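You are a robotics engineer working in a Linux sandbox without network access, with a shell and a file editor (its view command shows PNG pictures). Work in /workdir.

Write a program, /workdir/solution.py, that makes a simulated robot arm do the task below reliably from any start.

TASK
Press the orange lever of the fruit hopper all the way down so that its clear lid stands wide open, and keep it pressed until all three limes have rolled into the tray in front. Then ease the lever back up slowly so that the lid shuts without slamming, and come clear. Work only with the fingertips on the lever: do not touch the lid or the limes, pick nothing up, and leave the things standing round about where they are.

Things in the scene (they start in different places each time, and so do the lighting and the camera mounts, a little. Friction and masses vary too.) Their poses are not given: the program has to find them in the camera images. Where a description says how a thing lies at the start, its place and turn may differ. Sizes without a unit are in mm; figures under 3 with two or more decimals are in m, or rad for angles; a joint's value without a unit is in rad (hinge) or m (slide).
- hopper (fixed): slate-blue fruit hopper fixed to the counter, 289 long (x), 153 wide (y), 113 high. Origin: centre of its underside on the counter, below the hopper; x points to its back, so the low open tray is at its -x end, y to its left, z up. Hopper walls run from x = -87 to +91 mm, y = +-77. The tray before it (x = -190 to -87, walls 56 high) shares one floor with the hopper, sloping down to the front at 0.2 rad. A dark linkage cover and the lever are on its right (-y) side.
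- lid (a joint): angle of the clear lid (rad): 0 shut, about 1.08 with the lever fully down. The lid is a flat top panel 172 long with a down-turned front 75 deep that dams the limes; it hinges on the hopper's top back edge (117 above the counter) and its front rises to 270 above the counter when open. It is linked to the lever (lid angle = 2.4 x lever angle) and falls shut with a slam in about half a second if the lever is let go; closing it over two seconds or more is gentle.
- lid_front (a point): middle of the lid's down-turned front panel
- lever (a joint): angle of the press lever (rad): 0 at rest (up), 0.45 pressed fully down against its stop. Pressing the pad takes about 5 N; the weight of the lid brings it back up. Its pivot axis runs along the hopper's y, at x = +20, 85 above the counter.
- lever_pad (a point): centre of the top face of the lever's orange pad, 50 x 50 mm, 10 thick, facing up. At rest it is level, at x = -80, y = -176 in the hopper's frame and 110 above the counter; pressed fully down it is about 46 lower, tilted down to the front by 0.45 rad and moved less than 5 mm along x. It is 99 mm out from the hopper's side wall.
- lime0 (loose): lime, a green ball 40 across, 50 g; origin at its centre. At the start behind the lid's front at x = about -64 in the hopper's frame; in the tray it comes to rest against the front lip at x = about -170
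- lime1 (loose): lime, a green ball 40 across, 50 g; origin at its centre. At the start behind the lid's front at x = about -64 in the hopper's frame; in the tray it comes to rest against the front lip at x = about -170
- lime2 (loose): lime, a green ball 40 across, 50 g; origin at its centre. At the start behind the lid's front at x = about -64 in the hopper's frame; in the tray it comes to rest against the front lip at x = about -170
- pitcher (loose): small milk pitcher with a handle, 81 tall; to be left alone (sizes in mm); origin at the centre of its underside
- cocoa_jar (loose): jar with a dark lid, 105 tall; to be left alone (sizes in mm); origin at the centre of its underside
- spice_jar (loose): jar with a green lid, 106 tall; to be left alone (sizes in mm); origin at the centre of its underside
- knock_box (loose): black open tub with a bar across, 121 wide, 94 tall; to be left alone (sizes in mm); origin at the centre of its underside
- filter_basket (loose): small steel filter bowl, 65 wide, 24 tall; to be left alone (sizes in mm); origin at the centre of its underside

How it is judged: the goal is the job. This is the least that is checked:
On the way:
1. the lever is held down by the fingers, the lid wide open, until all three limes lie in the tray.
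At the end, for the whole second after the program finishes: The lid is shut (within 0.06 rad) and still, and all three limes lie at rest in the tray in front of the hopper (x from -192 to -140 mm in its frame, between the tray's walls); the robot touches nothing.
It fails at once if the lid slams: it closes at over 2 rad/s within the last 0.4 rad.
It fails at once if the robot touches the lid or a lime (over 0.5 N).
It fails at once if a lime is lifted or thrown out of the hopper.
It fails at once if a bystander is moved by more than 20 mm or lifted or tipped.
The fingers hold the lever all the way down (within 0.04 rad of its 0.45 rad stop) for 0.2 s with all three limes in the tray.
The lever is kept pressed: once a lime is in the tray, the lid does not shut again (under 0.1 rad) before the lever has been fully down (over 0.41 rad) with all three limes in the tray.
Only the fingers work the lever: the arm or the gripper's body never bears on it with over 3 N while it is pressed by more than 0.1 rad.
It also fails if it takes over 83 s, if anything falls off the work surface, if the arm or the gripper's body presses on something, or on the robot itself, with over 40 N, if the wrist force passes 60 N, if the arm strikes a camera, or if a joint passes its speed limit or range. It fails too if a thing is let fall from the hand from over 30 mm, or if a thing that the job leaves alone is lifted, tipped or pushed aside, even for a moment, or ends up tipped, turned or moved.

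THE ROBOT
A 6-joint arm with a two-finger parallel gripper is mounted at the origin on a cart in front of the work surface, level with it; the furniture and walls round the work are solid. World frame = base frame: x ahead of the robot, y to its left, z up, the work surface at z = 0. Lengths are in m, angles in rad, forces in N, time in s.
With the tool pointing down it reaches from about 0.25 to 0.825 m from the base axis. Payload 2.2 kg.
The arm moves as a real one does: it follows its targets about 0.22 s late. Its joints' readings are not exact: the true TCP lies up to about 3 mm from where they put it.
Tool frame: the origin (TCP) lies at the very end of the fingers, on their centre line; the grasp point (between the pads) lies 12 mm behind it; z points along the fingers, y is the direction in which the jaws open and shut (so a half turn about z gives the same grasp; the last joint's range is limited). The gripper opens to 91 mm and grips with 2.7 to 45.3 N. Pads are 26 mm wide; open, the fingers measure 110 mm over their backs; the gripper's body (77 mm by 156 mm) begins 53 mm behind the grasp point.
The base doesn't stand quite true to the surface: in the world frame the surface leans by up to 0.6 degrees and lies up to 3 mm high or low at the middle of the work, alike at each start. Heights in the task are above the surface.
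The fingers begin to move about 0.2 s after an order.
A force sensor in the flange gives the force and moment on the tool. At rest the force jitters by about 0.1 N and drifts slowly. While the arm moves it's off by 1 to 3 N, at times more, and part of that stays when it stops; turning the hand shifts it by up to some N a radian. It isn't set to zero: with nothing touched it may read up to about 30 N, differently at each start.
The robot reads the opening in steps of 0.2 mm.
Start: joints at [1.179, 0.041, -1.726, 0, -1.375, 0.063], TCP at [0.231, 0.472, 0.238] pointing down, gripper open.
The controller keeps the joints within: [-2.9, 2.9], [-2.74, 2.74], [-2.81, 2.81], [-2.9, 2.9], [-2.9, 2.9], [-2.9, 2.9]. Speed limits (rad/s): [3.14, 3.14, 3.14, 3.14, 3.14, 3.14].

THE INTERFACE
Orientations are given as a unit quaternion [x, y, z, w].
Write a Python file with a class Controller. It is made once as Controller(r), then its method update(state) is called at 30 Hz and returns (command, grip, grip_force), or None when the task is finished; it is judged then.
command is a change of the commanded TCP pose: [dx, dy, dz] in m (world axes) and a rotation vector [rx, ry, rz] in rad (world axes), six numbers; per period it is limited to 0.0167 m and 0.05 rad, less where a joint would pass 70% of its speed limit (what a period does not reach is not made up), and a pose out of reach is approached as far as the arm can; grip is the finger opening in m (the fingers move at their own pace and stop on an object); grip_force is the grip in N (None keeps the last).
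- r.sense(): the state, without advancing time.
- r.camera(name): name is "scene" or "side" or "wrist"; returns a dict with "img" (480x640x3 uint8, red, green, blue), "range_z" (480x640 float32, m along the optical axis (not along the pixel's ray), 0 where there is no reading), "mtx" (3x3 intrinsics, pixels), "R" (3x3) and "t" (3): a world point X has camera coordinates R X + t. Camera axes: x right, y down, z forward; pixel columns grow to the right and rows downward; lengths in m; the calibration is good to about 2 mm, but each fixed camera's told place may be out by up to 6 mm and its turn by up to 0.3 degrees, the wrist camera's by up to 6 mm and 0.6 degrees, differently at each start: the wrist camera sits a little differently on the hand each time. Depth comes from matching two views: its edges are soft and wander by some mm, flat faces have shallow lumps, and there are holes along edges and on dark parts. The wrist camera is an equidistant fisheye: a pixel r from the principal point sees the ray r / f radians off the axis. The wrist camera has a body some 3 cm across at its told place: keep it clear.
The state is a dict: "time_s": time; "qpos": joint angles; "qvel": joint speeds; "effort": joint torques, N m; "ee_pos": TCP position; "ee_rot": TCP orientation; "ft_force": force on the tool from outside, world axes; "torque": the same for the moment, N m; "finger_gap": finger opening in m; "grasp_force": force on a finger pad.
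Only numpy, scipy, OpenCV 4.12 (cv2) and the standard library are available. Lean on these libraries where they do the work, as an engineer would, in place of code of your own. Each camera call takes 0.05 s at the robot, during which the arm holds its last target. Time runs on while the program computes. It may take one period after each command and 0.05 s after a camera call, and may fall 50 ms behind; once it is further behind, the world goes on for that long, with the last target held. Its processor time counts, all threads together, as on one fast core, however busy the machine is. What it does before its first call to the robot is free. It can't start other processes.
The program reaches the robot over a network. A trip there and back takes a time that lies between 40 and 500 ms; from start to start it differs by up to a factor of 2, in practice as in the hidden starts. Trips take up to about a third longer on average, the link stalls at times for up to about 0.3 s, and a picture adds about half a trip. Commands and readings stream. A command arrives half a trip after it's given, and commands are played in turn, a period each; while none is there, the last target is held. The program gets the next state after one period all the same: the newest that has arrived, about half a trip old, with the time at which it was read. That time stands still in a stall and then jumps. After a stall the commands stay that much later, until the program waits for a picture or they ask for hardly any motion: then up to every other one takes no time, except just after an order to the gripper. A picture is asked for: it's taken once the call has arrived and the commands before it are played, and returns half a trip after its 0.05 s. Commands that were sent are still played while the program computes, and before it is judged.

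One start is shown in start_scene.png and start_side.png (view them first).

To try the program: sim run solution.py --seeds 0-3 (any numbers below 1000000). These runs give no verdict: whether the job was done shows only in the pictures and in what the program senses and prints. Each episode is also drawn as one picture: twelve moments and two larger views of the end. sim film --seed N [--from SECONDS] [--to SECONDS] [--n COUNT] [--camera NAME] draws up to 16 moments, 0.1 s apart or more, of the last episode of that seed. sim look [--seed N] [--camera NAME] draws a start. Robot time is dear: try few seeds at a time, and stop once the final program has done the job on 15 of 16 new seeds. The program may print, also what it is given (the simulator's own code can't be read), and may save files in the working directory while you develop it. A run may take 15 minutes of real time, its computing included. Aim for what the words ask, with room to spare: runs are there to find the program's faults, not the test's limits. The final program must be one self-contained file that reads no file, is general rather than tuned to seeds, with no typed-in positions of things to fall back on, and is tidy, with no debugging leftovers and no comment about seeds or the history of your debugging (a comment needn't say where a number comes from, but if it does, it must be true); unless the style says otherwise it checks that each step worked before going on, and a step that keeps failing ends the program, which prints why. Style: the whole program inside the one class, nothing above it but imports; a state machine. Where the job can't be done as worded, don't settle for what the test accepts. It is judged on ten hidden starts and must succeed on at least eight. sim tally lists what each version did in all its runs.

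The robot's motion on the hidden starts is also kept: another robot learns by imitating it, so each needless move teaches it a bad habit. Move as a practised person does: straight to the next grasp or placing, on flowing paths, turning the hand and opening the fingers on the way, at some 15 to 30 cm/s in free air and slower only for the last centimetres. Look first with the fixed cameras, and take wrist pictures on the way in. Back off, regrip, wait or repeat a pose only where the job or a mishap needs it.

View /workdir/start_scene.png

View /workdir/start_side.png

```bash
cd /workdir; ls -la; sim --help; sim run --help; sim look --help; sim film --help; nproc; python3 -c "import cv2,scipy,numpy;print(cv2.__version__,scipy.__version__,numpy.__version__)"
```

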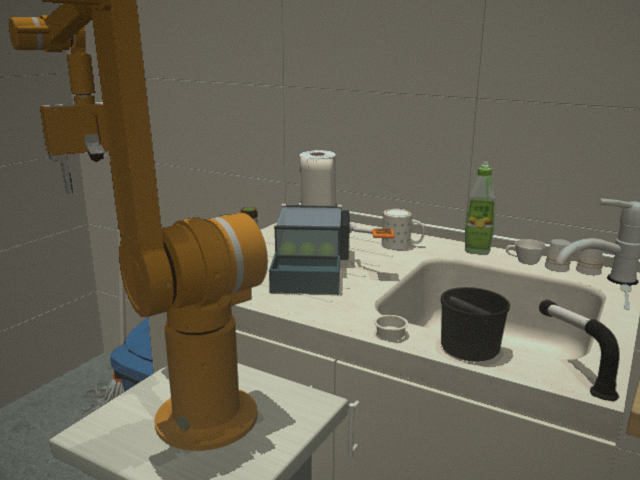

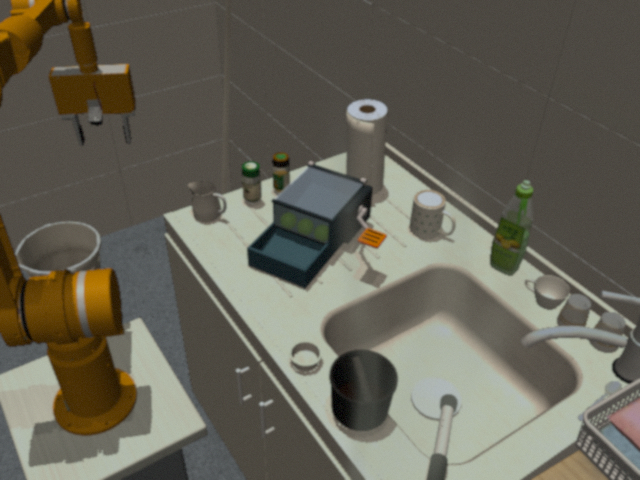

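```text
total 948
drwxr-xr-x  3 agent agent   4096 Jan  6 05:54 .
drwxr-xr-x 23 root  root    4096 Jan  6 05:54 ..
drwxr-xr-x  2 agent agent   4096 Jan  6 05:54 pics
-rw-r--r--  1 agent agent 488967 Jan  1  1970 start_scene.png
-rw-r--r--  1 agent agent 464347 Jan  1  1970 start_side.png
usage: sim [-h] {run,look,film,tally} ...

positional arguments:
  {run,look,film,tally}

options:
  -h, --help            show this help message and exit
usage: sim run [-h] [--seeds SEEDS] [--film] program

positional arguments:
  program

options:
  -h, --help     show this help message and exit
  --seeds SEEDS
  --film
usage: sim look [-h] [--seed SEED] [--camera CAMERA]

options:
  -h, --help       show this help message and exit
  --seed SEED
  --camera CAMERA
usage: sim film [-h] [--seed SEED] [--from START] [--to STOP] [--n N]
                [--camera CAMERA]

options:
  -h, --help       show this help message and exit
  --seed SEED
  --from START
  --to STOP
  --n N
  --camera CAMERA
4
4.12.0 1.16.1 2.3.5
```

```bash
cd /workdir; mkdir -p dev data; cat > dev/cap.py <<'E'
import numpy as np, pickle, time, os
class Controller:
    def __init__(s,r):
        s.r=r
        st=r.sense(); print(st)
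        d={'st':st}
        for n in ('scene','side','wrist'):
            d[n]=r.camera(n); print(n, r.sense()['time_s'])
        k=len(os.listdir('/workdir/data'))
        pickle.dump(d,open('/workdir/data/c%d_%d.pkl'%(k,os.getpid()),'wb'))
        for n in ('scene','side','wrist'): print(n,d[n]['mtx'],d[n]['R'],-d[n]['R'].T@d[n]['t'], d[n].keys())
    def update(s,st): return None
E
sim run dev/cap.py --seeds 0-5; ls data pics
```

```text
seed 0: ran (3.4 s)
  peaks (forces smoothed over 0.04 s; joint_speed as a share of its limit): {'wrist_N': 0.02, 'joint_speed': 0.0}
  printed:
    {'time_s': 0.0, 'qpos': array([ 1.17859463e+00,  4.16316333e-02, -1.72704288e+00,  1.37006318e-04,
           -1.37459319e+00,  6.25808799e-02]), 'qvel': array([ 9.67546617e-04, -6.25858504e-04, -2.38317046e-03, -9.63305460e-04,
           -1.44771975e-03, -6.86042340e-06]), 'effort': array([-8.88863559e-03, -1.38621584e+01,  1.27598308e+01, -4.84684424e-01,
           -2.28677797e-02,  8.58880101e-03]), 'ee_pos': array([0.23042822, 0.47127392, 0.23764559]), 'ee_rot': array([ 8.48318950e-01,  5.29484894e-01, -7.20423685e-04,  4.32381668e-04]), 'ft_force': array([  4.43182693,   8.349928  , -13.97540932]), 'torque': array([ 0.19389421, -0.25100202, -0.08746357]), 'grasp_force': 0.0, 'finger_gap': 0.09125599999999999}
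    scene 0.4917
    side 1.2167
    wrist 1.85
    scene [[598.78399268   0.         332.24974714]
     [  0.         598.78399268 237.76383665]
     [  0.           0.           1.        ]] [[ 0.45166349 -0.89141925 -0.03703795]
     [-0.31760875 -0.12185432 -0.94035962]
     [ 0.83374143  0.43648969 -0.3381597 ]] [-0.57389554 -0.53125861  0.54101695] dict_keys(['img', 'range_z', 'mtx', 'R', 't'])
    side [[648.63155542   0.         318.23433277]
     [  0.         648.63155542 248.64877788]
     [  0.           0.           1.        ]] [[ 0.79858795 -0.60143079 -0.02320091]
     [-0.40043789 -0.50213861 -0.7664896 ]
     [ 0.44934038  0.62139989 -0.64183752]] [-0.09062049 -0.81217335  0.98814352] dict_keys(['img', 'range_z', 'mtx', 'R', 't'])
    wrist [[415.29566599   0.         319.20357034]
     [  0.         415.29566599 242.87899211]
     [  0.           0.           1.        ]] [[ 8.98224996e-01 -4.39535108e-01  8.63110089e-04]
     [-4.20863352e-01 -8.59498181e-01  2.90063641e-01]
     [-1.26751312e-01 -2.60905664e-01 -9.57006969e-01]] [0.24912395 0.54820779 0.38795186] dict_keys(['img', 'range_z', 'mtx', 'R', 't'])
seed 1: ran (2.73 s)
  peaks (forces smoothed over 0.04 s; joint_speed as a share of its limit): {'wrist_N': 0.02, 'joint_speed': 0.0}
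  printed:
    {'time_s': 0.0, 'qpos': array([ 1.17860358e+00,  4.16398357e-02, -1.72705537e+00,  1.28097438e-04,
           -1.37459066e+00,  6.26045535e-02]), 'qvel': array([-0.00045079,  0.00037397, -0.00208066, -0.00019505,  0.00249907,
            0.00178276]), 'effort': array([-4.18977191e-03, -1.38905724e+01,  1.27705552e+01, -4.81466505e-01,
            1.07658384e-03,  2.00997319e-02]), 'ee_pos': array([0.23042479, 0.47127102, 0.23763535]), 'ee_rot': array([ 8.48322380e-01,  5.29479384e-01, -7.25261417e-04,  4.41226270e-04]), 'ft_force': array([ 1.19701637, -8.08004264, -3.60698095]), 'torque': array([-0.07561015,  0.0410812 , -0.10232487]), 'grasp_force': 0.0, 'finger_gap': 0.09125599999999999}
    scene 0.3417
    side 0.775
    wrist 1.2167
    scene [[598.78399268   0.         332.24974714]
     [  0.         598.78399268 237.76383665]
     [  0.           0.           1.        ]] [[ 0.46147431 -0.88708948 -0.01066352]
     [-0.30377226 -0.14670973 -0.94138125]
     [ 0.83352497  0.43766254 -0.33717595]] [-0.55772435 -0.51289318  0.54381604] dict_keys(['img', 'range_z', 'mtx', 'R', 't'])
    side [[648.63155542   0.         318.23433277]
     [  0.         648.63155542 248.64877788]
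     [  0.           0.           1.        ]] [[ 0.80641242 -0.59123232 -0.0119735 ]
     [-0.40070857 -0.53143265 -0.74633235]
     [ 0.4348927   0.60664956 -0.66546575]] [-0.07303748 -0.80734657  1.01138039] dict_keys(['img', 'range_z', 'mtx', 'R', 't'])
    wrist [[415.29566599   0.         319.20357034]
     [  0.         415.29566599 242.87899211]
     [  0.           0.           1.        ]] [[ 8.98224934e-01 -4.39535236e-01  8.63041168e-04]
     [-4.20863437e-01 -8.59498092e-01  2.90063781e-01]
     [-1.26751470e-01 -2.60905743e-01 -9.57006927e-01]] [0.24911969 0.54821046 0.3879523 ] dict_keys(['img', 'range_z', 'mtx', 'R', 't'])
seed 2: ran (3.11 s)
  peaks (forces smoothed over 0.04 s; joint_speed as a share of its limit): {'wrist_N': 0.02, 'joint_speed': 0.0}
  printed:
    {'time_s': 0.0, 'qpos': array([ 1.17861562e+00,  4.16401420e-02, -1.72704961e+00,  1.36171694e-04,
           -1.37460040e+00,  6.26117339e-02]), 'qvel': array([-0.00070656, -0.00090659,  0.00097507,  0.00063033,  0.00150525,
           -0.001515  ]), 'effort': array([-8.81079401e-03, -1.39096726e+01,  1.27589840e+01, -4.85116389e-01,
           -2.09016262e-02, -1.56870202e-02]), 'ee_pos': array([0.23041665, 0.47127408, 0.23763777]), 'ee_rot': array([ 8.48321508e-01,  5.29480777e-01, -7.29303521e-04,  4.39259094e-04]), 'ft_force': array([ -0.33285861,  -2.98049188, -12.0252039 ]), 'torque': array([ 0.12074451,  0.15530641, -0.04043971]), 'grasp_force': 0.0, 'finger_gap': 0.09125599999999999}
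    scene 0.4
    side 1.025
    wrist 1.6167
    scene [[598.78399268   0.         332.24974714]
     [  0.         598.78399268 237.76383665]
     [  0.           0.           1.        ]] [[ 0.461259   -0.88725637 -0.00403352]
     [-0.30589473 -0.15475527 -0.93940365]
     [ 0.83286766  0.43454222 -0.34278931]] [-0.57856023 -0.53161957  0.54960692] dict_keys(['img', 'range_z', 'mtx', 'R', 't'])
    side [[648.63155542   0.         318.23433277]
     [  0.         648.63155542 248.64877788]
     [  0.           0.           1.        ]] [[ 0.81059222 -0.58529711 -0.0191714 ]
     [-0.3839029  -0.5063852  -0.77213509]
     [ 0.44222032  0.63324666 -0.63516916]] [-0.06795856 -0.81236422  1.00643157] dict_keys(['img', 'range_z', 'mtx', 'R', 't'])
    wrist [[415.29566599   0.         319.20357034]
     [  0.         415.29566599 242.87899211]
     [  0.           0.           1.        ]] [[ 8.98225089e-01 -4.39534918e-01  8.63090318e-04]
     [-4.20863122e-01 -8.59498185e-01  2.90063961e-01]
     [-1.26751415e-01 -2.60905970e-01 -9.57006872e-01]] [0.24911884 0.54820678 0.38795639] dict_keys(['img', 'range_z', 'mtx', 'R', 't'])
seed 3: ran (2.96 s)
  peaks (forces smoothed over 0.04 s; joint_speed as a share of its limit): {'wrist_N': 0.02, 'joint_speed': 0.0}
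  printed:
    {'time_s': 0.0, 'qpos': array([ 1.17860694e+00,  4.16385316e-02, -1.72705855e+00,  1.35154574e-04,
           -1.37457862e+00,  6.25998376e-02]), 'qvel': array([-0.00104434,  0.00103719, -0.00010475,  0.00103861, -0.00014271,
           -0.00103334]), 'effort': array([-2.69464957e-02, -1.39417629e+01,  1.27541024e+01, -4.60806614e-01,
           -1.06765562e-02, -3.18592919e-03]), 'ee_pos': array([0.23042216, 0.47127471, 0.23763411]), 'ee_rot': array([ 8.48320610e-01,  5.29482228e-01, -7.23138334e-04,  4.35454629e-04]), 'ft_force': array([3.97763892, 0.07108647, 0.54154807]), 'torque': array([-0.00312389, -0.05230519, -0.01987067]), 'grasp_force': 0.0, 'finger_gap': 0.09125599999999999}
    scene 0.4
    side 0.8833
    wrist 1.475
    scene [[598.78399268   0.         332.24974714]
     [  0.         598.78399268 237.76383665]
     [  0.           0.           1.        ]] [[ 0.48184071 -0.87604894  0.01917774]
     [-0.28691109 -0.17840953 -0.94119714]
     [ 0.82795625  0.4480048  -0.33731314]] [-0.56900712 -0.51997399  0.5539534 ] dict_keys(['img', 'range_z', 'mtx', 'R', 't'])
    side [[648.63155542   0.         318.23433277]
     [  0.         648.63155542 248.64877788]
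     [  0.           0.           1.        ]] [[ 0.82030205 -0.57155967  0.0205936 ]
     [-0.35556178 -0.53784359 -0.76439525]
     [ 0.44797363  0.61971269 -0.64441897]] [-0.09100605 -0.81479744  1.00311142] dict_keys(['img', 'range_z', 'mtx', 'R', 't'])
    wrist [[415.29566599   0.         319.20357034]
     [  0.         415.29566599 242.87899211]
     [  0.           0.           1.        ]] [[ 8.98224882e-01 -4.39535341e-01  8.63007254e-04]
     [-4.20863524e-01 -8.59498037e-01  2.90063819e-01]
     [-1.26751547e-01 -2.60905748e-01 -9.57006915e-01]] [0.2491235  0.54820821 0.38795169] dict_keys(['img', 'range_z', 'mtx', 'R', 't'])
seed 4: ran (3.55 s)
  peaks (forces smoothed over 0.04 s; joint_speed as a share of its limit): {'wrist_N': 0.02, 'joint_speed': 0.0}
  printed:
    {'time_s': 0.0, 'qpos': array([ 1.17860569e+00,  4.16402125e-02, -1.72705214e+00,  1.42331123e-04,
           -1.37458880e+00,  6.25992275e-02]), 'qvel': array([-0.00028225,  0.0004981 , -0.0009126 , -0.0010252 , -0.00068418,
            0.00048102]), 'effort': array([-1.25896782e-02, -1.39264849e+01,  1.27540054e+01, -4.76523537e-01,
           -4.02799185e-02, -1.19359785e-02]), 'ee_pos': array([0.23042058, 0.47127471, 0.23763618]), 'ee_rot': array([ 8.48321151e-01,  5.29481357e-01, -7.27401070e-04,  4.34175227e-04]), 'ft_force': array([-9.99820291, -0.91544487, -2.97877274]), 'torque': array([ 0.0071559 ,  0.30808989, -0.10321124]), 'grasp_force': 0.0, 'finger_gap': 0.09125599999999999}
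    scene 0.4583
    side 1.275
    wrist 2.0583
    scene [[598.78399268   0.         332.24974714]
     [  0.         598.78399268 237.76383665]
     [  0.           0.           1.        ]] [[ 0.45659256 -0.88967459 -0.00153384]
     [-0.32056454 -0.16290916 -0.93311252]
     [ 0.82991663  0.42654393 -0.35958123]] [-0.56251862 -0.50924602  0.56549756] dict_keys(['img', 'range_z', 'mtx', 'R', 't'])
    side [[648.63155542   0.         318.23433277]
     [  0.         648.63155542 248.64877788]
     [  0.           0.           1.        ]] [[ 0.80854945 -0.58831828  0.01137459]
     [-0.37422962 -0.52904402 -0.76161973]
     [ 0.45409247  0.61155051 -0.64792438]] [-0.08402034 -0.8060802   1.01195182] dict_keys(['img', 'range_z', 'mtx', 'R', 't'])
    wrist [[415.29566599   0.         319.20357034]
     [  0.         415.29566599 242.87899211]
     [  0.           0.           1.        ]] [[ 8.98224845e-01 -4.39535416e-01  8.63038828e-04]
     [-4.20863591e-01 -8.59497969e-01  2.90063923e-01]
     [-1.26751587e-01 -2.60905844e-01 -9.57006884e-01]] [0.24911758 0.54821242 0.38795181] dict_keys(['img', 'range_z', 'mtx', 'R', 't'])
seed 5: ran (3.27 s)
  peaks (forces smoothed over 0.04 s; joint_speed as a share of its limit): {'wrist_N': 0.02, 'joint_speed': 0.0}
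  printed:
    {'time_s': 0.0, 'qpos': array([ 1.17860762e+00,  4.16307223e-02, -1.72705446e+00,  1.21505777e-04,
           -1.37458710e+00,  6.25879815e-02]), 'qvel': array([ 4.99236328e-04,  2.17702866e-03, -1.32914678e-03, -1.94030170e-03,
            8.94597524e-04, -3.91087420e-05]), 'effort': array([-1.04463645e-02, -1.39661985e+01,  1.27323020e+01, -4.66536401e-01,
           -4.60955969e-02,  1.00094145e-02]), 'ee_pos': array([0.23042529, 0.47127268, 0.23764086]), 'ee_rot': array([ 8.48316587e-01,  5.29488678e-01, -7.17859855e-04,  4.39901844e-04]), 'ft_force': array([ 1.84083152, -9.79574999, -1.94064521]), 'torque': array([-0.60201145, -0.19480735,  0.40195871]), 'grasp_force': 0.0, 'finger_gap': 0.09125599999999999}
    scene 0.5333
    side 1.1333
    wrist 1.75
    scene [[598.78399268   0.         332.24974714]
     [  0.         598.78399268 237.76383665]
     [  0.           0.           1.        ]] [[ 0.45182334 -0.89190905 -0.01881273]
     [-0.29395915 -0.12893739 -0.94708139]
     [ 0.8422848   0.43344365 -0.32044175]] [-0.56699274 -0.50360852  0.54248003] dict_keys(['img', 'range_z', 'mtx', 'R', 't'])
    side [[648.63155542   0.         318.23433277]
     [  0.         648.63155542 248.64877788]
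     [  0.           0.           1.        ]] [[ 0.8235986  -0.56680072 -0.02054964]
     [-0.37687704 -0.51983211 -0.7666409 ]
     [ 0.42385025  0.63914907 -0.64174717]] [-0.06208208 -0.81744008  0.99718828] dict_keys(['img', 'range_z', 'mtx', 'R', 't'])
    wrist [[415.29566599   0.         319.20357034]
     [  0.         415.29566599 242.87899211]
     [  0.           0.           1.        ]] [[ 8.98224885e-01 -4.39535335e-01  8.63040655e-04]
     [-4.20863540e-01 -8.59498062e-01  2.90063719e-01]
     [-1.26751472e-01 -2.60905673e-01 -9.57006946e-01]] [0.24912217 0.54820504 0.38795581] dict_keys(['img', 'range_z', 'mtx', 'R', 't'])
6 run
data:
c0_881.pkl
c1_882.pkl
c2_880.pkl
c3_878.pkl
c4_914.pkl
c5_917.pkl

pics:
```

```bash
cd /workdir; cat > dev/v.py <<'E'
import pickle,glob,numpy as np,cv2
fs=sorted(glob.glob('data/c*.pkl'))
rows=[];rows2=[]
def cloud(c):
    z=c['range_z'];K=c['mtx'];v,u=np.mgrid[:480,:640]
    P=np.stack([(u-K[0,2])/K[0,0]*z,(v-K[1,2])/K[1,1]*z,z],-1)
    return (P-c['t'])@c['R']
tiles=[]
for f in fs:
    d=pickle.load(open(f,'rb'))
    rows.append(np.hstack([d[n]['img'] for n in('scene','side')]))
    t=[]
    for n in('scene','side'):
        c=d[n];P=cloud(c);ok=c['range_z']>0
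        p=P[ok];col=c['img'][ok];o=np.argsort(p[:,2]);p=p[o];col=col[o]
        k=(p[:,2]<.3)&(p[:,2]>-.02);p=p[k];col=col[k]
        im=np.zeros((400,400,3),np.uint8)
        i=((0.95-p[:,0])*500).astype(int);j=((0.45-p[:,1])*500).astype(int)
        k=(i>=0)&(i<399)&(j>=0)&(j<399)
        for a in(0,1):
          for b in (0,1): im[i[k]+a,j[k]+b]=col[k]
        t.append(im)
    tiles.append(np.hstack(t))
cv2.imwrite('pics/a.png',np.vstack([np.hstack(rows[i:i+2]) for i in(0,2,4)])[...,::-1])
cv2.imwrite('pics/b.png',np.vstack([np.hstack(tiles[i:i+2]) for i in(0,2,4)])[...,::-1])
cv2.imwrite('pics/w.png',d['wrist']['img'][...,::-1])
E
python3 dev/v.py
```

View /workdir/pics/a.png

View /workdir/pics/b.png

View /workdir/pics/w.png

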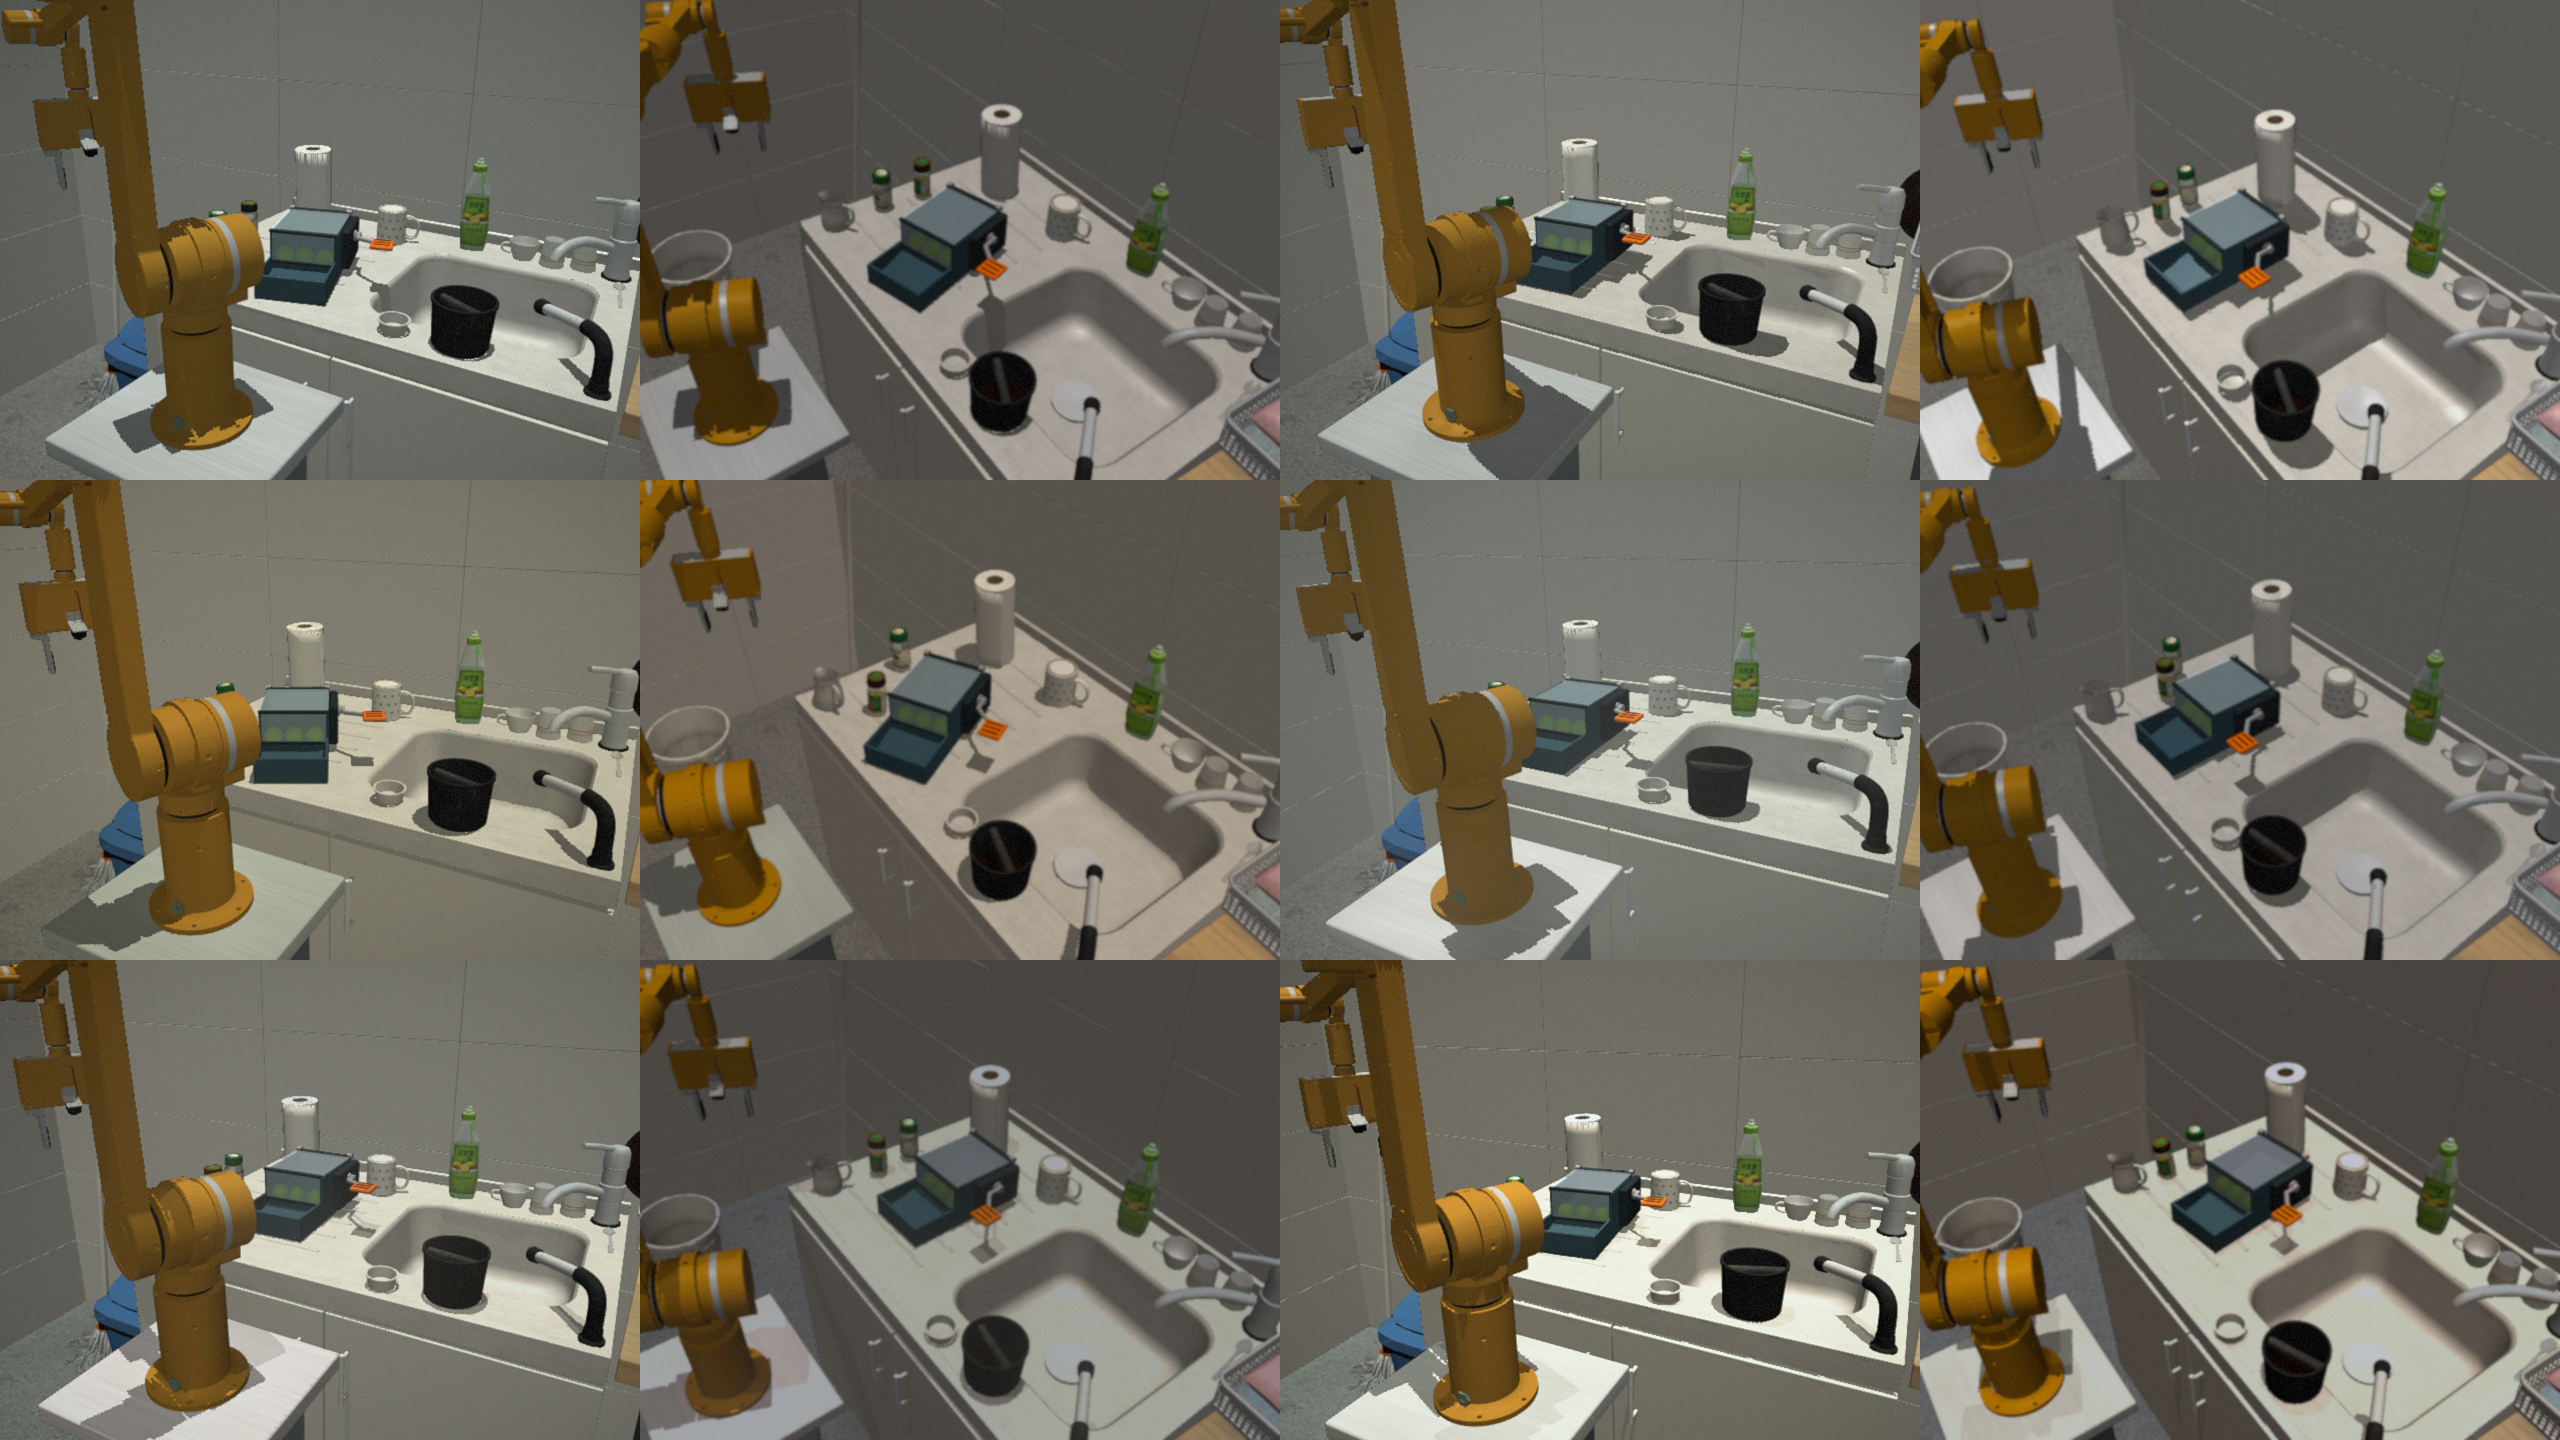

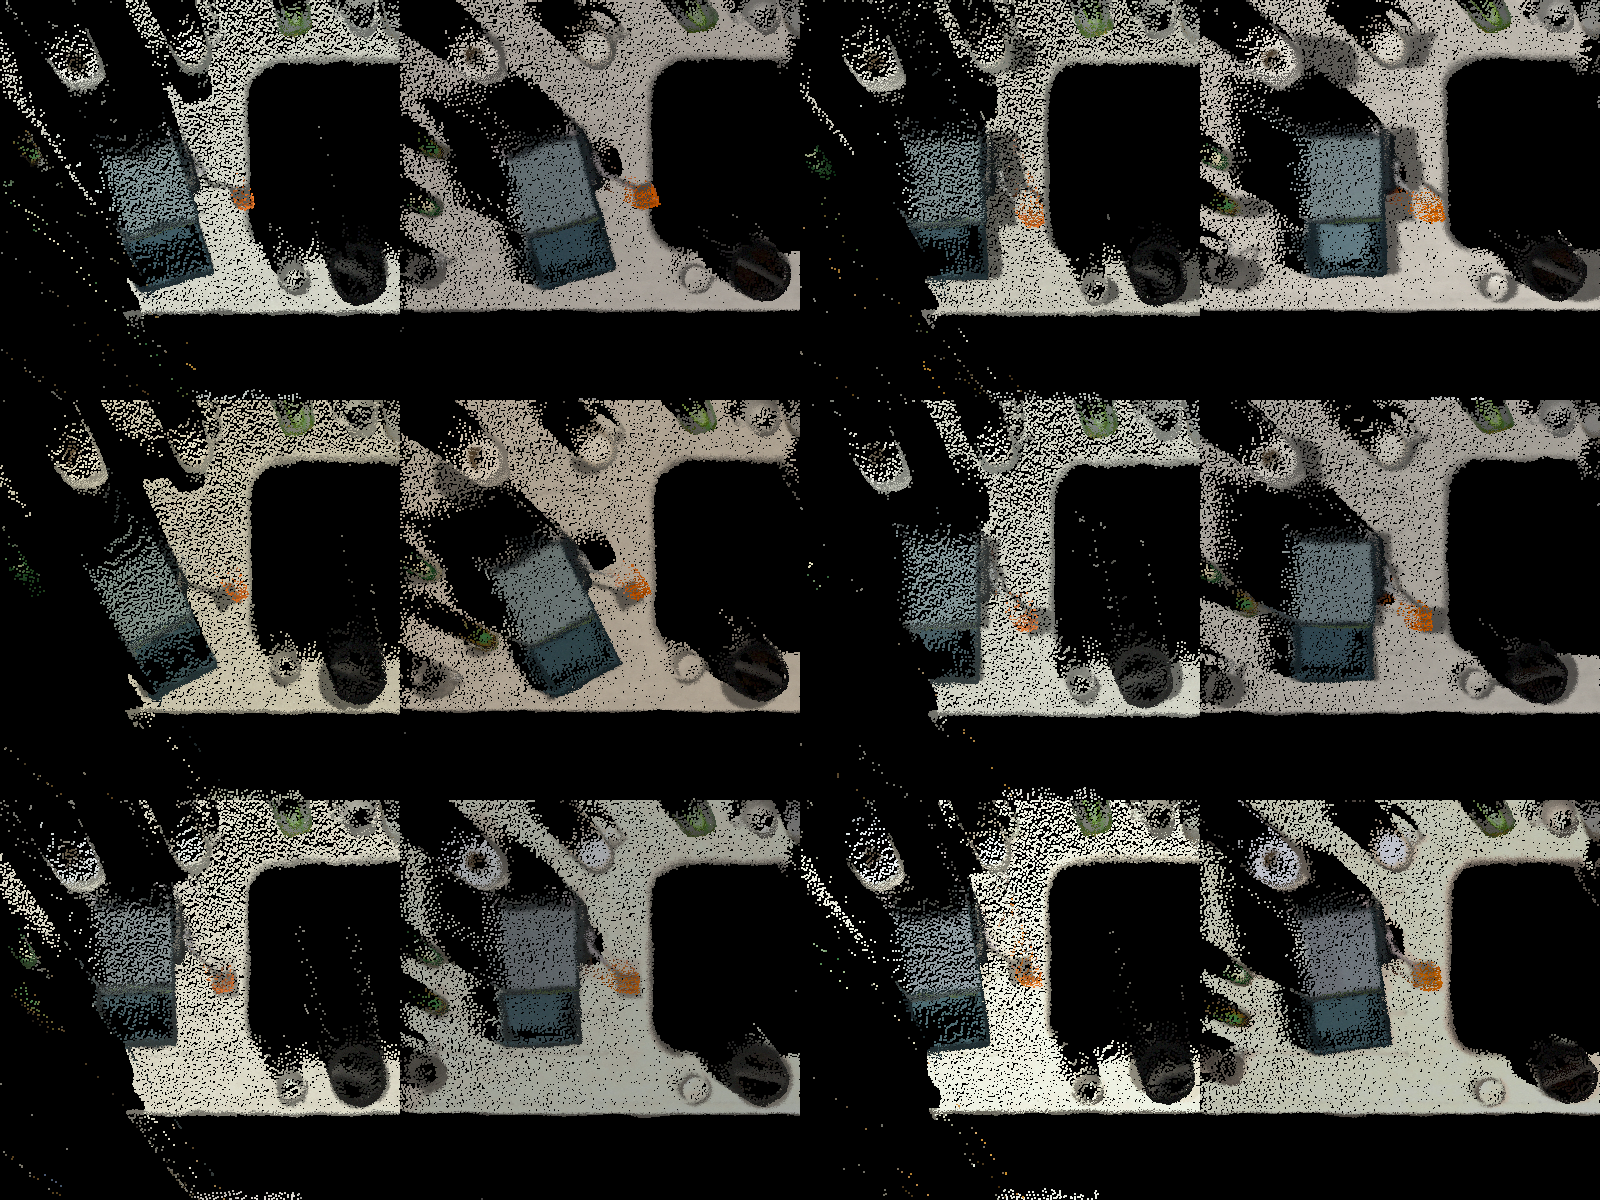

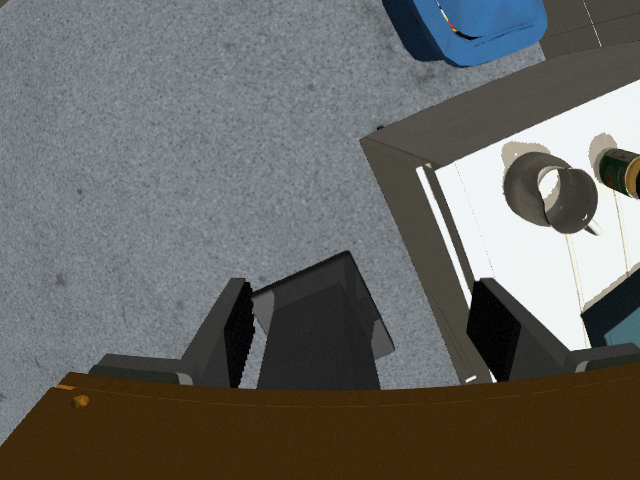

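```bash
cd /workdir; cat > dev/v2.py <<'E'
import pickle,glob,numpy as np,cv2
from scipy.spatial.transform import Rotation as Ro
fs=sorted(glob.glob('data/c*.pkl'))
T=[]
for f in fs:
    d=pickle.load(open(f,'rb'));t=[]
    for n in('scene','side'):
        c=d[n];p=c['mtx']@(c['R']@np.array([.55,.08,.07])+c['t']);u,v=(p[:2]/p[2]).astype(int)
        t.append(cv2.resize(c['img'][v-70:v+70,u-90:u+90],None,fx=3,fy=3,interpolation=cv2.INTER_CUBIC))
        hsv=cv2.cvtColor(c['img'],cv2.COLOR_RGB2HSV)
        w=hsv[v-70:v+70,u-10:u+90].reshape(-1,3);k=(w[:,1]>150)&(w[:,0]<25)&(w[:,2]>80)
        print(f,n,k.sum(),np.percentile(w[k],[5,50,95],axis=0).T.tolist(), 'robot',np.median(hsv[300:400,130:220].reshape(-1,3)[hsv[300:400,130:220].reshape(-1,3)[:,1]>150],axis=0) if n=='scene' else '')
    T.append(np.hstack(t))
cv2.imwrite('pics/a.png',np.vstack([np.hstack(T[i:i+2]) for i in(0,2,4)])[...,::-1])
st=d['st'];R=Ro.from_quat(st['ee_rot']).as_matrix();c=d['wrist']
print(R, R.T@(-c['R'].T@c['t']-st['ee_pos']), c['R']@R)
E
python3 dev/v2.py
```

View /workdir/pics/a.png

```text
data/c0_881.pkl scene 213 [[11.0, 12.0, 13.0], [167.0, 208.0, 219.0], [128.6, 192.0, 237.0]] robot [ 20. 184.  81.]
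data/c0_881.pkl side 412 [[10.0, 13.0, 13.0], [177.55, 255.0, 255.0], [123.0, 167.0, 193.45]] robot 
data/c1_882.pkl scene 232 [[11.0, 12.0, 13.0], [176.55, 210.0, 222.89999999999998], [122.55, 178.0, 229.0]] robot [ 19. 189.  96.]
data/c1_882.pkl side 465 [[11.0, 14.0, 14.0], [173.4, 255.0, 255.0], [119.2, 190.0, 225.0]] robot 
data/c2_880.pkl scene 204 [[11.0, 12.0, 13.0], [185.3, 214.0, 222.0], [143.0, 187.5, 219.0]] robot [ 19. 193. 100.]
data/c2_880.pkl side 372 [[11.0, 13.0, 14.0], [166.55, 255.0, 255.0], [135.0, 172.0, 192.0]] robot 
data/c3_878.pkl scene 223 [[11.0, 12.0, 12.0], [158.0, 184.0, 195.0], [134.0, 191.0, 233.0]] robot [ 19. 160.  96.]
data/c3_878.pkl side 444 [[11.0, 14.0, 14.0], [183.60000000000002, 255.0, 255.0], [105.45, 164.5, 197.0]] robot 
data/c4_914.pkl scene 202 [[10.0, 12.0, 13.0], [159.05, 188.0, 199.0], [123.05, 177.0, 219.0]] robot [ 19. 183.  90.]
data/c4_914.pkl side 387 [[11.0, 13.0, 15.0], [176.3, 216.0, 244.0], [109.3, 140.0, 161.0]] robot 
data/c5_917.pkl scene 204 [[11.0, 13.0, 14.0], [171.75, 209.0, 220.85], [121.0, 188.0, 239.0]] robot [ 19. 192.  85.]
data/c5_917.pkl side 407 [[11.0, 15.0, 16.0], [181.3, 255.0, 255.0], [121.9, 165.0, 190.0]] robot 
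[[ 4.39282449e-01  8.98348687e-01 -7.52098753e-04]
 [ 8.98347424e-01 -4.39283093e-01 -1.50654939e-03]
 [-1.68379094e-03 -1.38452700e-05 -9.99998582e-01]] [ 0.07707209 -0.01700085 -0.1504447 ] [[-2.82461372e-04  9.99999576e-01 -8.76411556e-04]
 [-9.57494244e-01 -5.23257939e-04 -2.88451901e-01]
 [-2.88452237e-01  7.57682500e-04  9.57493986e-01]]
```

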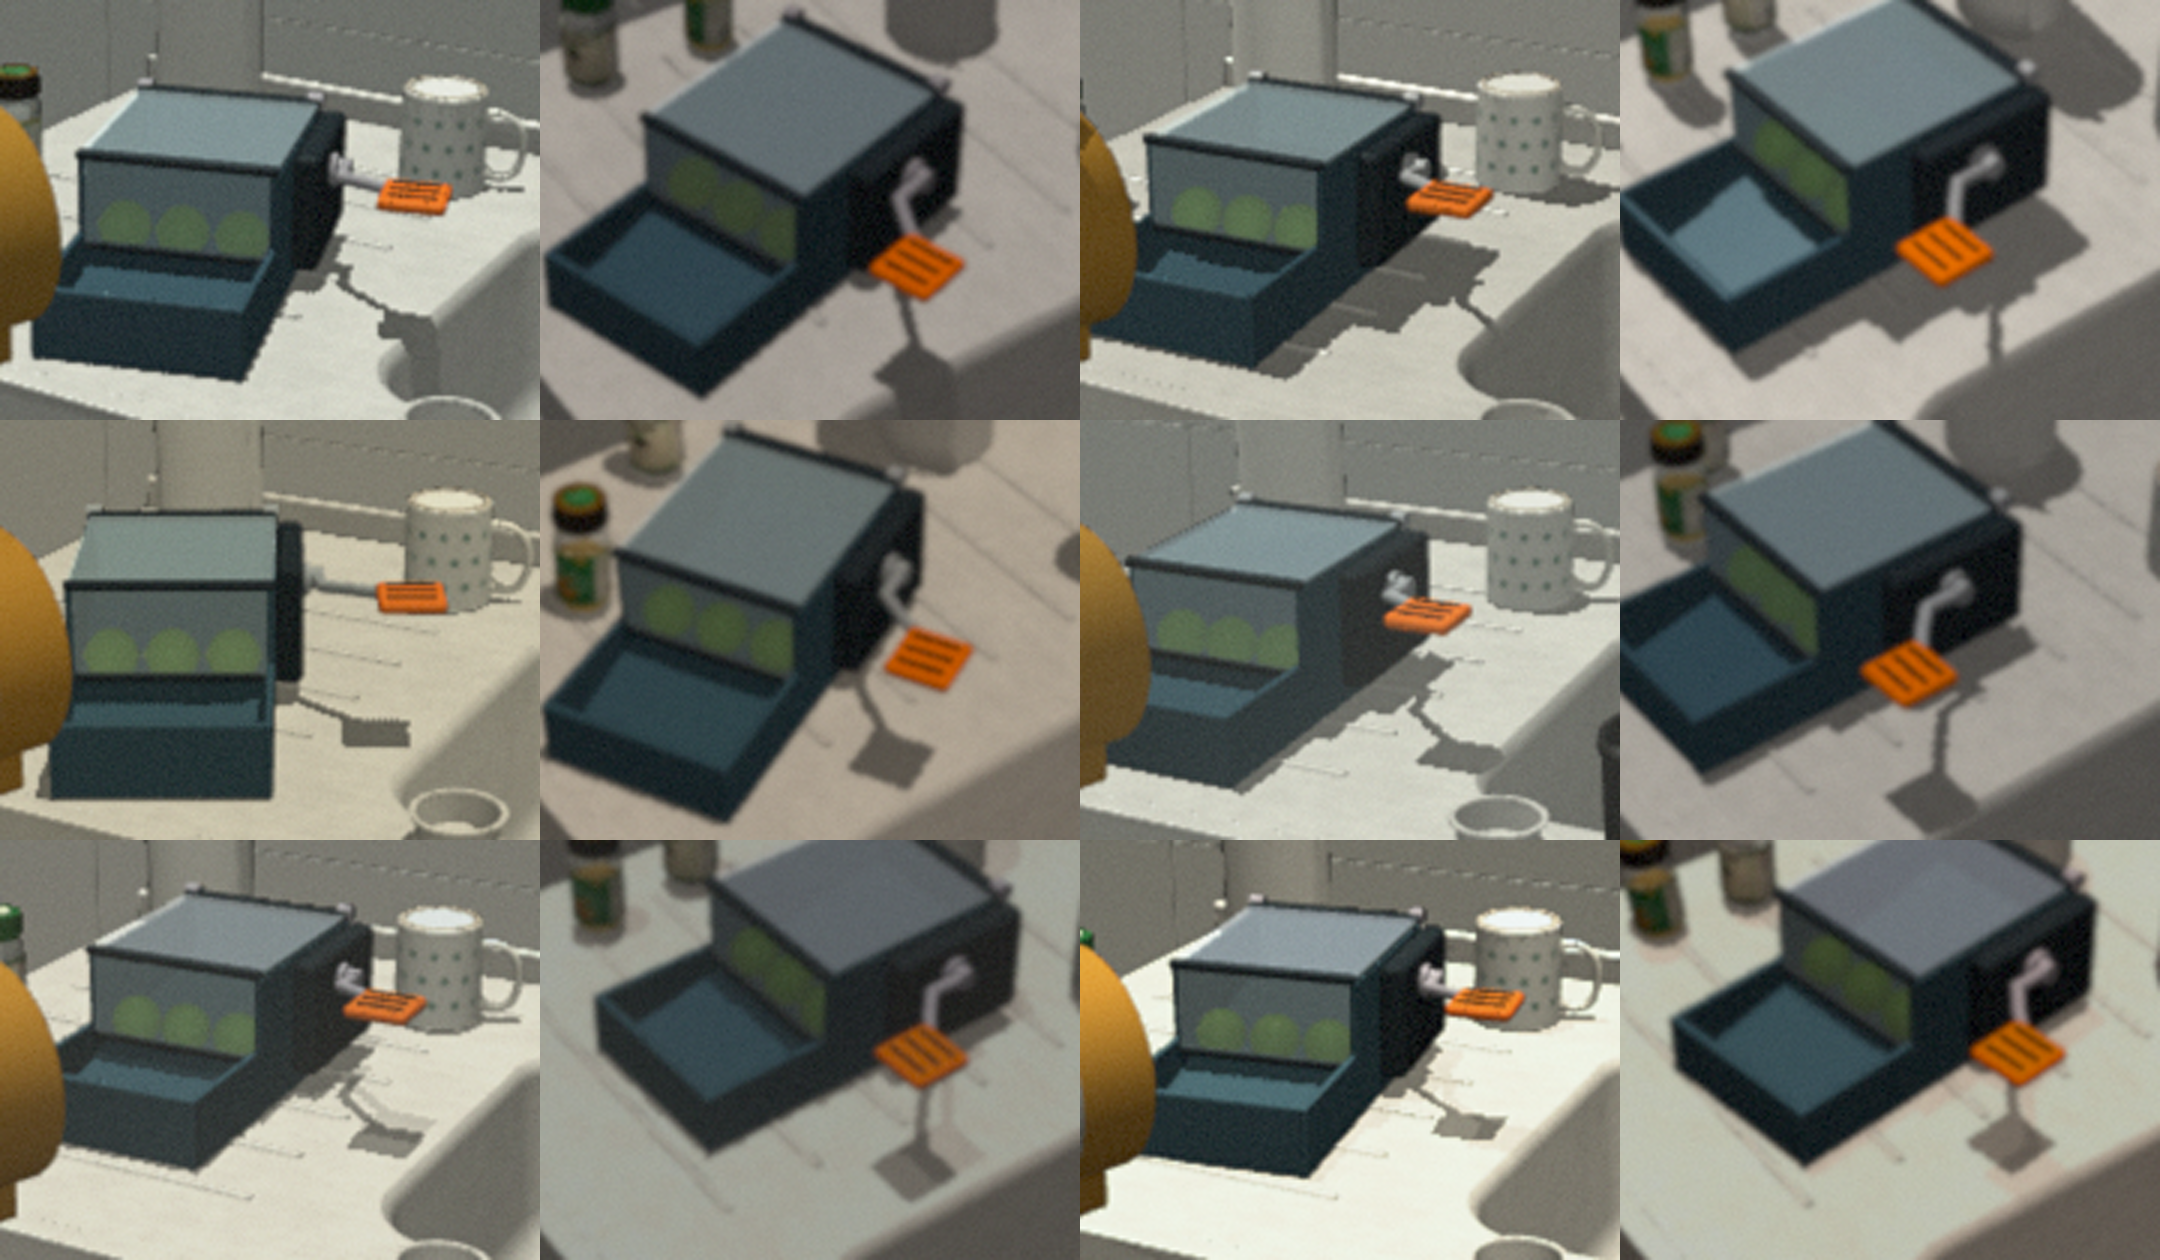

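```bash
cd /workdir; cat > dev/p.py <<'E'
import pickle,glob,numpy as np,cv2,time
from scipy.optimize import least_squares
def rays(c,uv):
    K=c['mtx'];d=np.c_[(uv-K[:2,2])/np.diag(K)[:2],np.ones(len(uv))]
    return -c['R'].T@c['t'], d@c['R']
def cloud(c,step=2):
    v,u=np.nonzero(c['range_z'][::step,::step]>0);v*=step;u*=step
    o,d=rays(c,np.c_[u,v].astype(float))
    return o+d*c['range_z'][v,u,None],c['img'][v,u]
def pads(c):
    hsv=cv2.cvtColor(c['img'],cv2.COLOR_RGB2HSV)
    m=cv2.inRange(hsv,(5,130,70),(16,255,255))
    m=cv2.morphologyEx(m,cv2.MORPH_CLOSE,np.ones((3,3),np.uint8))
    out=[]
    for k in cv2.findContours(m,cv2.RETR_EXTERNAL,cv2.CHAIN_APPROX_NONE)[0]:
        h=cv2.convexHull(k)
        if cv2.contourArea(h)<40: continue
        o,d=rays(c,h[:,0].astype(float)); p=o+d*((.105-o[2])/d[:,2:])
        M=cv2.moments((p[:,:2]*1000).astype(np.float32))
        mm=np.zeros(m.shape,np.uint8);cv2.fillConvexPoly(mm,h,1);v,u=np.nonzero(mm&(c['range_z']>0))
        z=np.nan
        if len(v): o,d=rays(c,np.c_[u,v].astype(float));z=np.percentile((o+d*c['range_z'][v,u,None])[:,2],[25,50,75,90])
        out.append((np.array([M['m10'],M['m01']])/M['m00']/1000,M['m00'],z))
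    return out
if __name__=='__main__':
  np.set_printoptions(precision=4,suppress=True)
  for f in sorted(glob.glob('data/c*.pkl')):
    d=pickle.load(open(f,'rb'))
    for n in('scene','side'):
        c=d[n];P,col=cloud(c)
        for xy,a,z in pads(c):
            k=(np.linalg.norm(P[:,:2]-xy,axis=1)<.3)&(abs(P[:,2])<.02)
            if k.sum()<100: print('   ',xy,a,z);continue
            Q=P[k];A=np.c_[Q[:,:2]-xy,np.ones(len(Q))]
            w=least_squares(lambda w:A@w-Q[:,2],[0,0,0],loss='cauchy',f_scale=.002).x
            o=-c['R'].T@c['t']; xy2=o[:2]+(xy-o[:2])*(o[2]-.105-w[2])/(o[2]-.105)
            k=(np.linalg.norm(P[:,:2]-xy,axis=1)<.25)&(abs(P[:,2]-.117)<.012)
            print(f,n,xy,xy2,int(a),z,'plane',w,'lid',np.median(P[k,2]))
E
python3 dev/p.py
```

```text
data/c0_881.pkl scene [ 0.5541 -0.035 ] [ 0.5528 -0.0355] 2956 [0.104  0.1067 0.1084 0.1093] plane [0.0009 0.0066 0.0005] lid 0.11965026640901025
data/c0_881.pkl side [ 0.5535 -0.04  ] [ 0.5559 -0.037 ] 2735 [0.0987 0.1042 0.1068 0.1083] plane [-0.0022  0.0057 -0.0035] lid 0.11561558402076288
data/c1_882.pkl scene [-0.0993  0.073 ] [-0.1011  0.0708] 135 [-0.6677 -0.6639 -0.6577 -0.6555] plane [0.0053 0.0162 0.0016] lid 0.11706016008642503
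data/c1_882.pkl scene [ 0.5248 -0.0118] [ 0.5204 -0.0138] 3542 [0.097  0.1071 0.1111 0.1129] plane [-0.0002  0.0147  0.0018] lid 0.11928734262318144
data/c1_882.pkl side [ 0.5309 -0.0084] [ 0.5285 -0.0117] 2979 [0.0914 0.1071 0.1121 0.1138] plane [-0.0001  0.0113  0.0037] lid 0.12287173971573623
data/c2_880.pkl scene [-0.0889  0.0772] [-0.0916  0.0737] 149 [-0.644  -0.4854 -0.4778 -0.4741] plane [0.0025 0.0112 0.0026] lid 0.11706549196035371
data/c2_880.pkl scene [ 0.5787 -0.0189] [ 0.5735 -0.0212] 3014 [0.1053 0.1104 0.1127 0.1141] plane [0.0016 0.0122 0.002 ] lid 0.12118148868914697
    [1.5103 1.988 ] 10885.48643054068 [0.3575 0.3714 0.3847 0.3906]
data/c2_880.pkl side [ 0.5753 -0.0243] [ 0.5758 -0.0238] 2523 [0.0995 0.1082 0.1115 0.113 ] plane [-0.0029  0.0161 -0.0006] lid 0.11834620213133917
    [0.3611 0.9676] 778.1608558790758 [0.3632 0.3725 0.3825 0.3865]
data/c3_878.pkl scene [0.5194 0.0036] [ 0.5065 -0.0027] 3221 [0.1035 0.1101 0.1128 0.1143] plane [-0.0058  0.0093  0.0051] lid 0.12050916697569009
data/c3_878.pkl side [0.5084 0.0042] [0.5128 0.0102] 2852 [0.0921 0.1003 0.1035 0.1058] plane [-0.0089  0.0118 -0.0066] lid 0.11422712686029246
data/c4_914.pkl scene [-0.0833  0.0958] [-0.0861  0.0922] 142 [-0.6591 -0.5041 -0.4821 -0.4772] plane [-0.0007  0.0057  0.0028] lid 0.11680809513072674
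data/c4_914.pkl scene [0.5914 0.0081] [0.5911 0.0079] 3128 [0.101  0.1058 0.1079 0.109 ] plane [-0.0034  0.008   0.0001] lid 0.1177454960623355
data/c4_914.pkl side [-0.0538 -0.1284] [-0.0539 -0.1305] 152 [0.0093 0.011  0.0128 0.0143] plane [-0.0036  0.0107  0.0029] lid 0.1166270918543667
data/c4_914.pkl side [-0.0679 -0.1047] [-0.0679 -0.1071] 174 [0.0103 0.0116 0.013  0.0152] plane [-0.0033  0.011   0.0032] lid 0.1166270918543667
data/c4_914.pkl side [-0.0721 -0.0712] [-0.0721 -0.074 ] 120 [0.0087 0.0104 0.0117 0.0122] plane [-0.0034  0.011   0.0036] lid 0.1166270918543667
data/c4_914.pkl side [-0.0333 -0.0785] [-0.0335 -0.0812] 2202 [0.0365 0.0583 0.0812 0.0983] plane [-0.0034  0.0109  0.0033] lid 0.1166270918543667
data/c4_914.pkl side [ 0.0216 -0.1117] [ 0.0213 -0.1138] 2894 [0.0107 0.0132 0.0184 0.0282] plane [-0.0034  0.0109  0.0028] lid 0.1166270918543667
data/c4_914.pkl side [-0.0308 -0.0044] [-0.031  -0.0081] 452 [0.137  0.1462 0.1537 0.1589] plane [-0.0034  0.0109  0.0041] lid 0.1166270918543667
data/c4_914.pkl side [0.5884 0.002 ] [0.5874 0.0007] 2782 [0.1003 0.1097 0.1133 0.1151] plane [-0.0054  0.012   0.0014] lid 0.12098713357438884
data/c5_917.pkl scene [-0.0999  0.0779] [-0.1016  0.0758] 171 [-0.6749 -0.6572 -0.5053 -0.4869] plane [0.0021 0.0032 0.0016] lid 0.1170058418076638
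data/c5_917.pkl scene [ 0.6    -0.0068] [ 0.5981 -0.0076] 3161 [0.0957 0.1039 0.1071 0.1089] plane [-0.0024  0.0103  0.0007] lid 0.12126455840036962
data/c5_917.pkl side [ 0.5984 -0.0026] [ 0.5939 -0.0081] 2837 [0.1068 0.1126 0.1148 0.116 ] plane [-0.0056  0.0085  0.006 ] lid 0.12383702917644712
```

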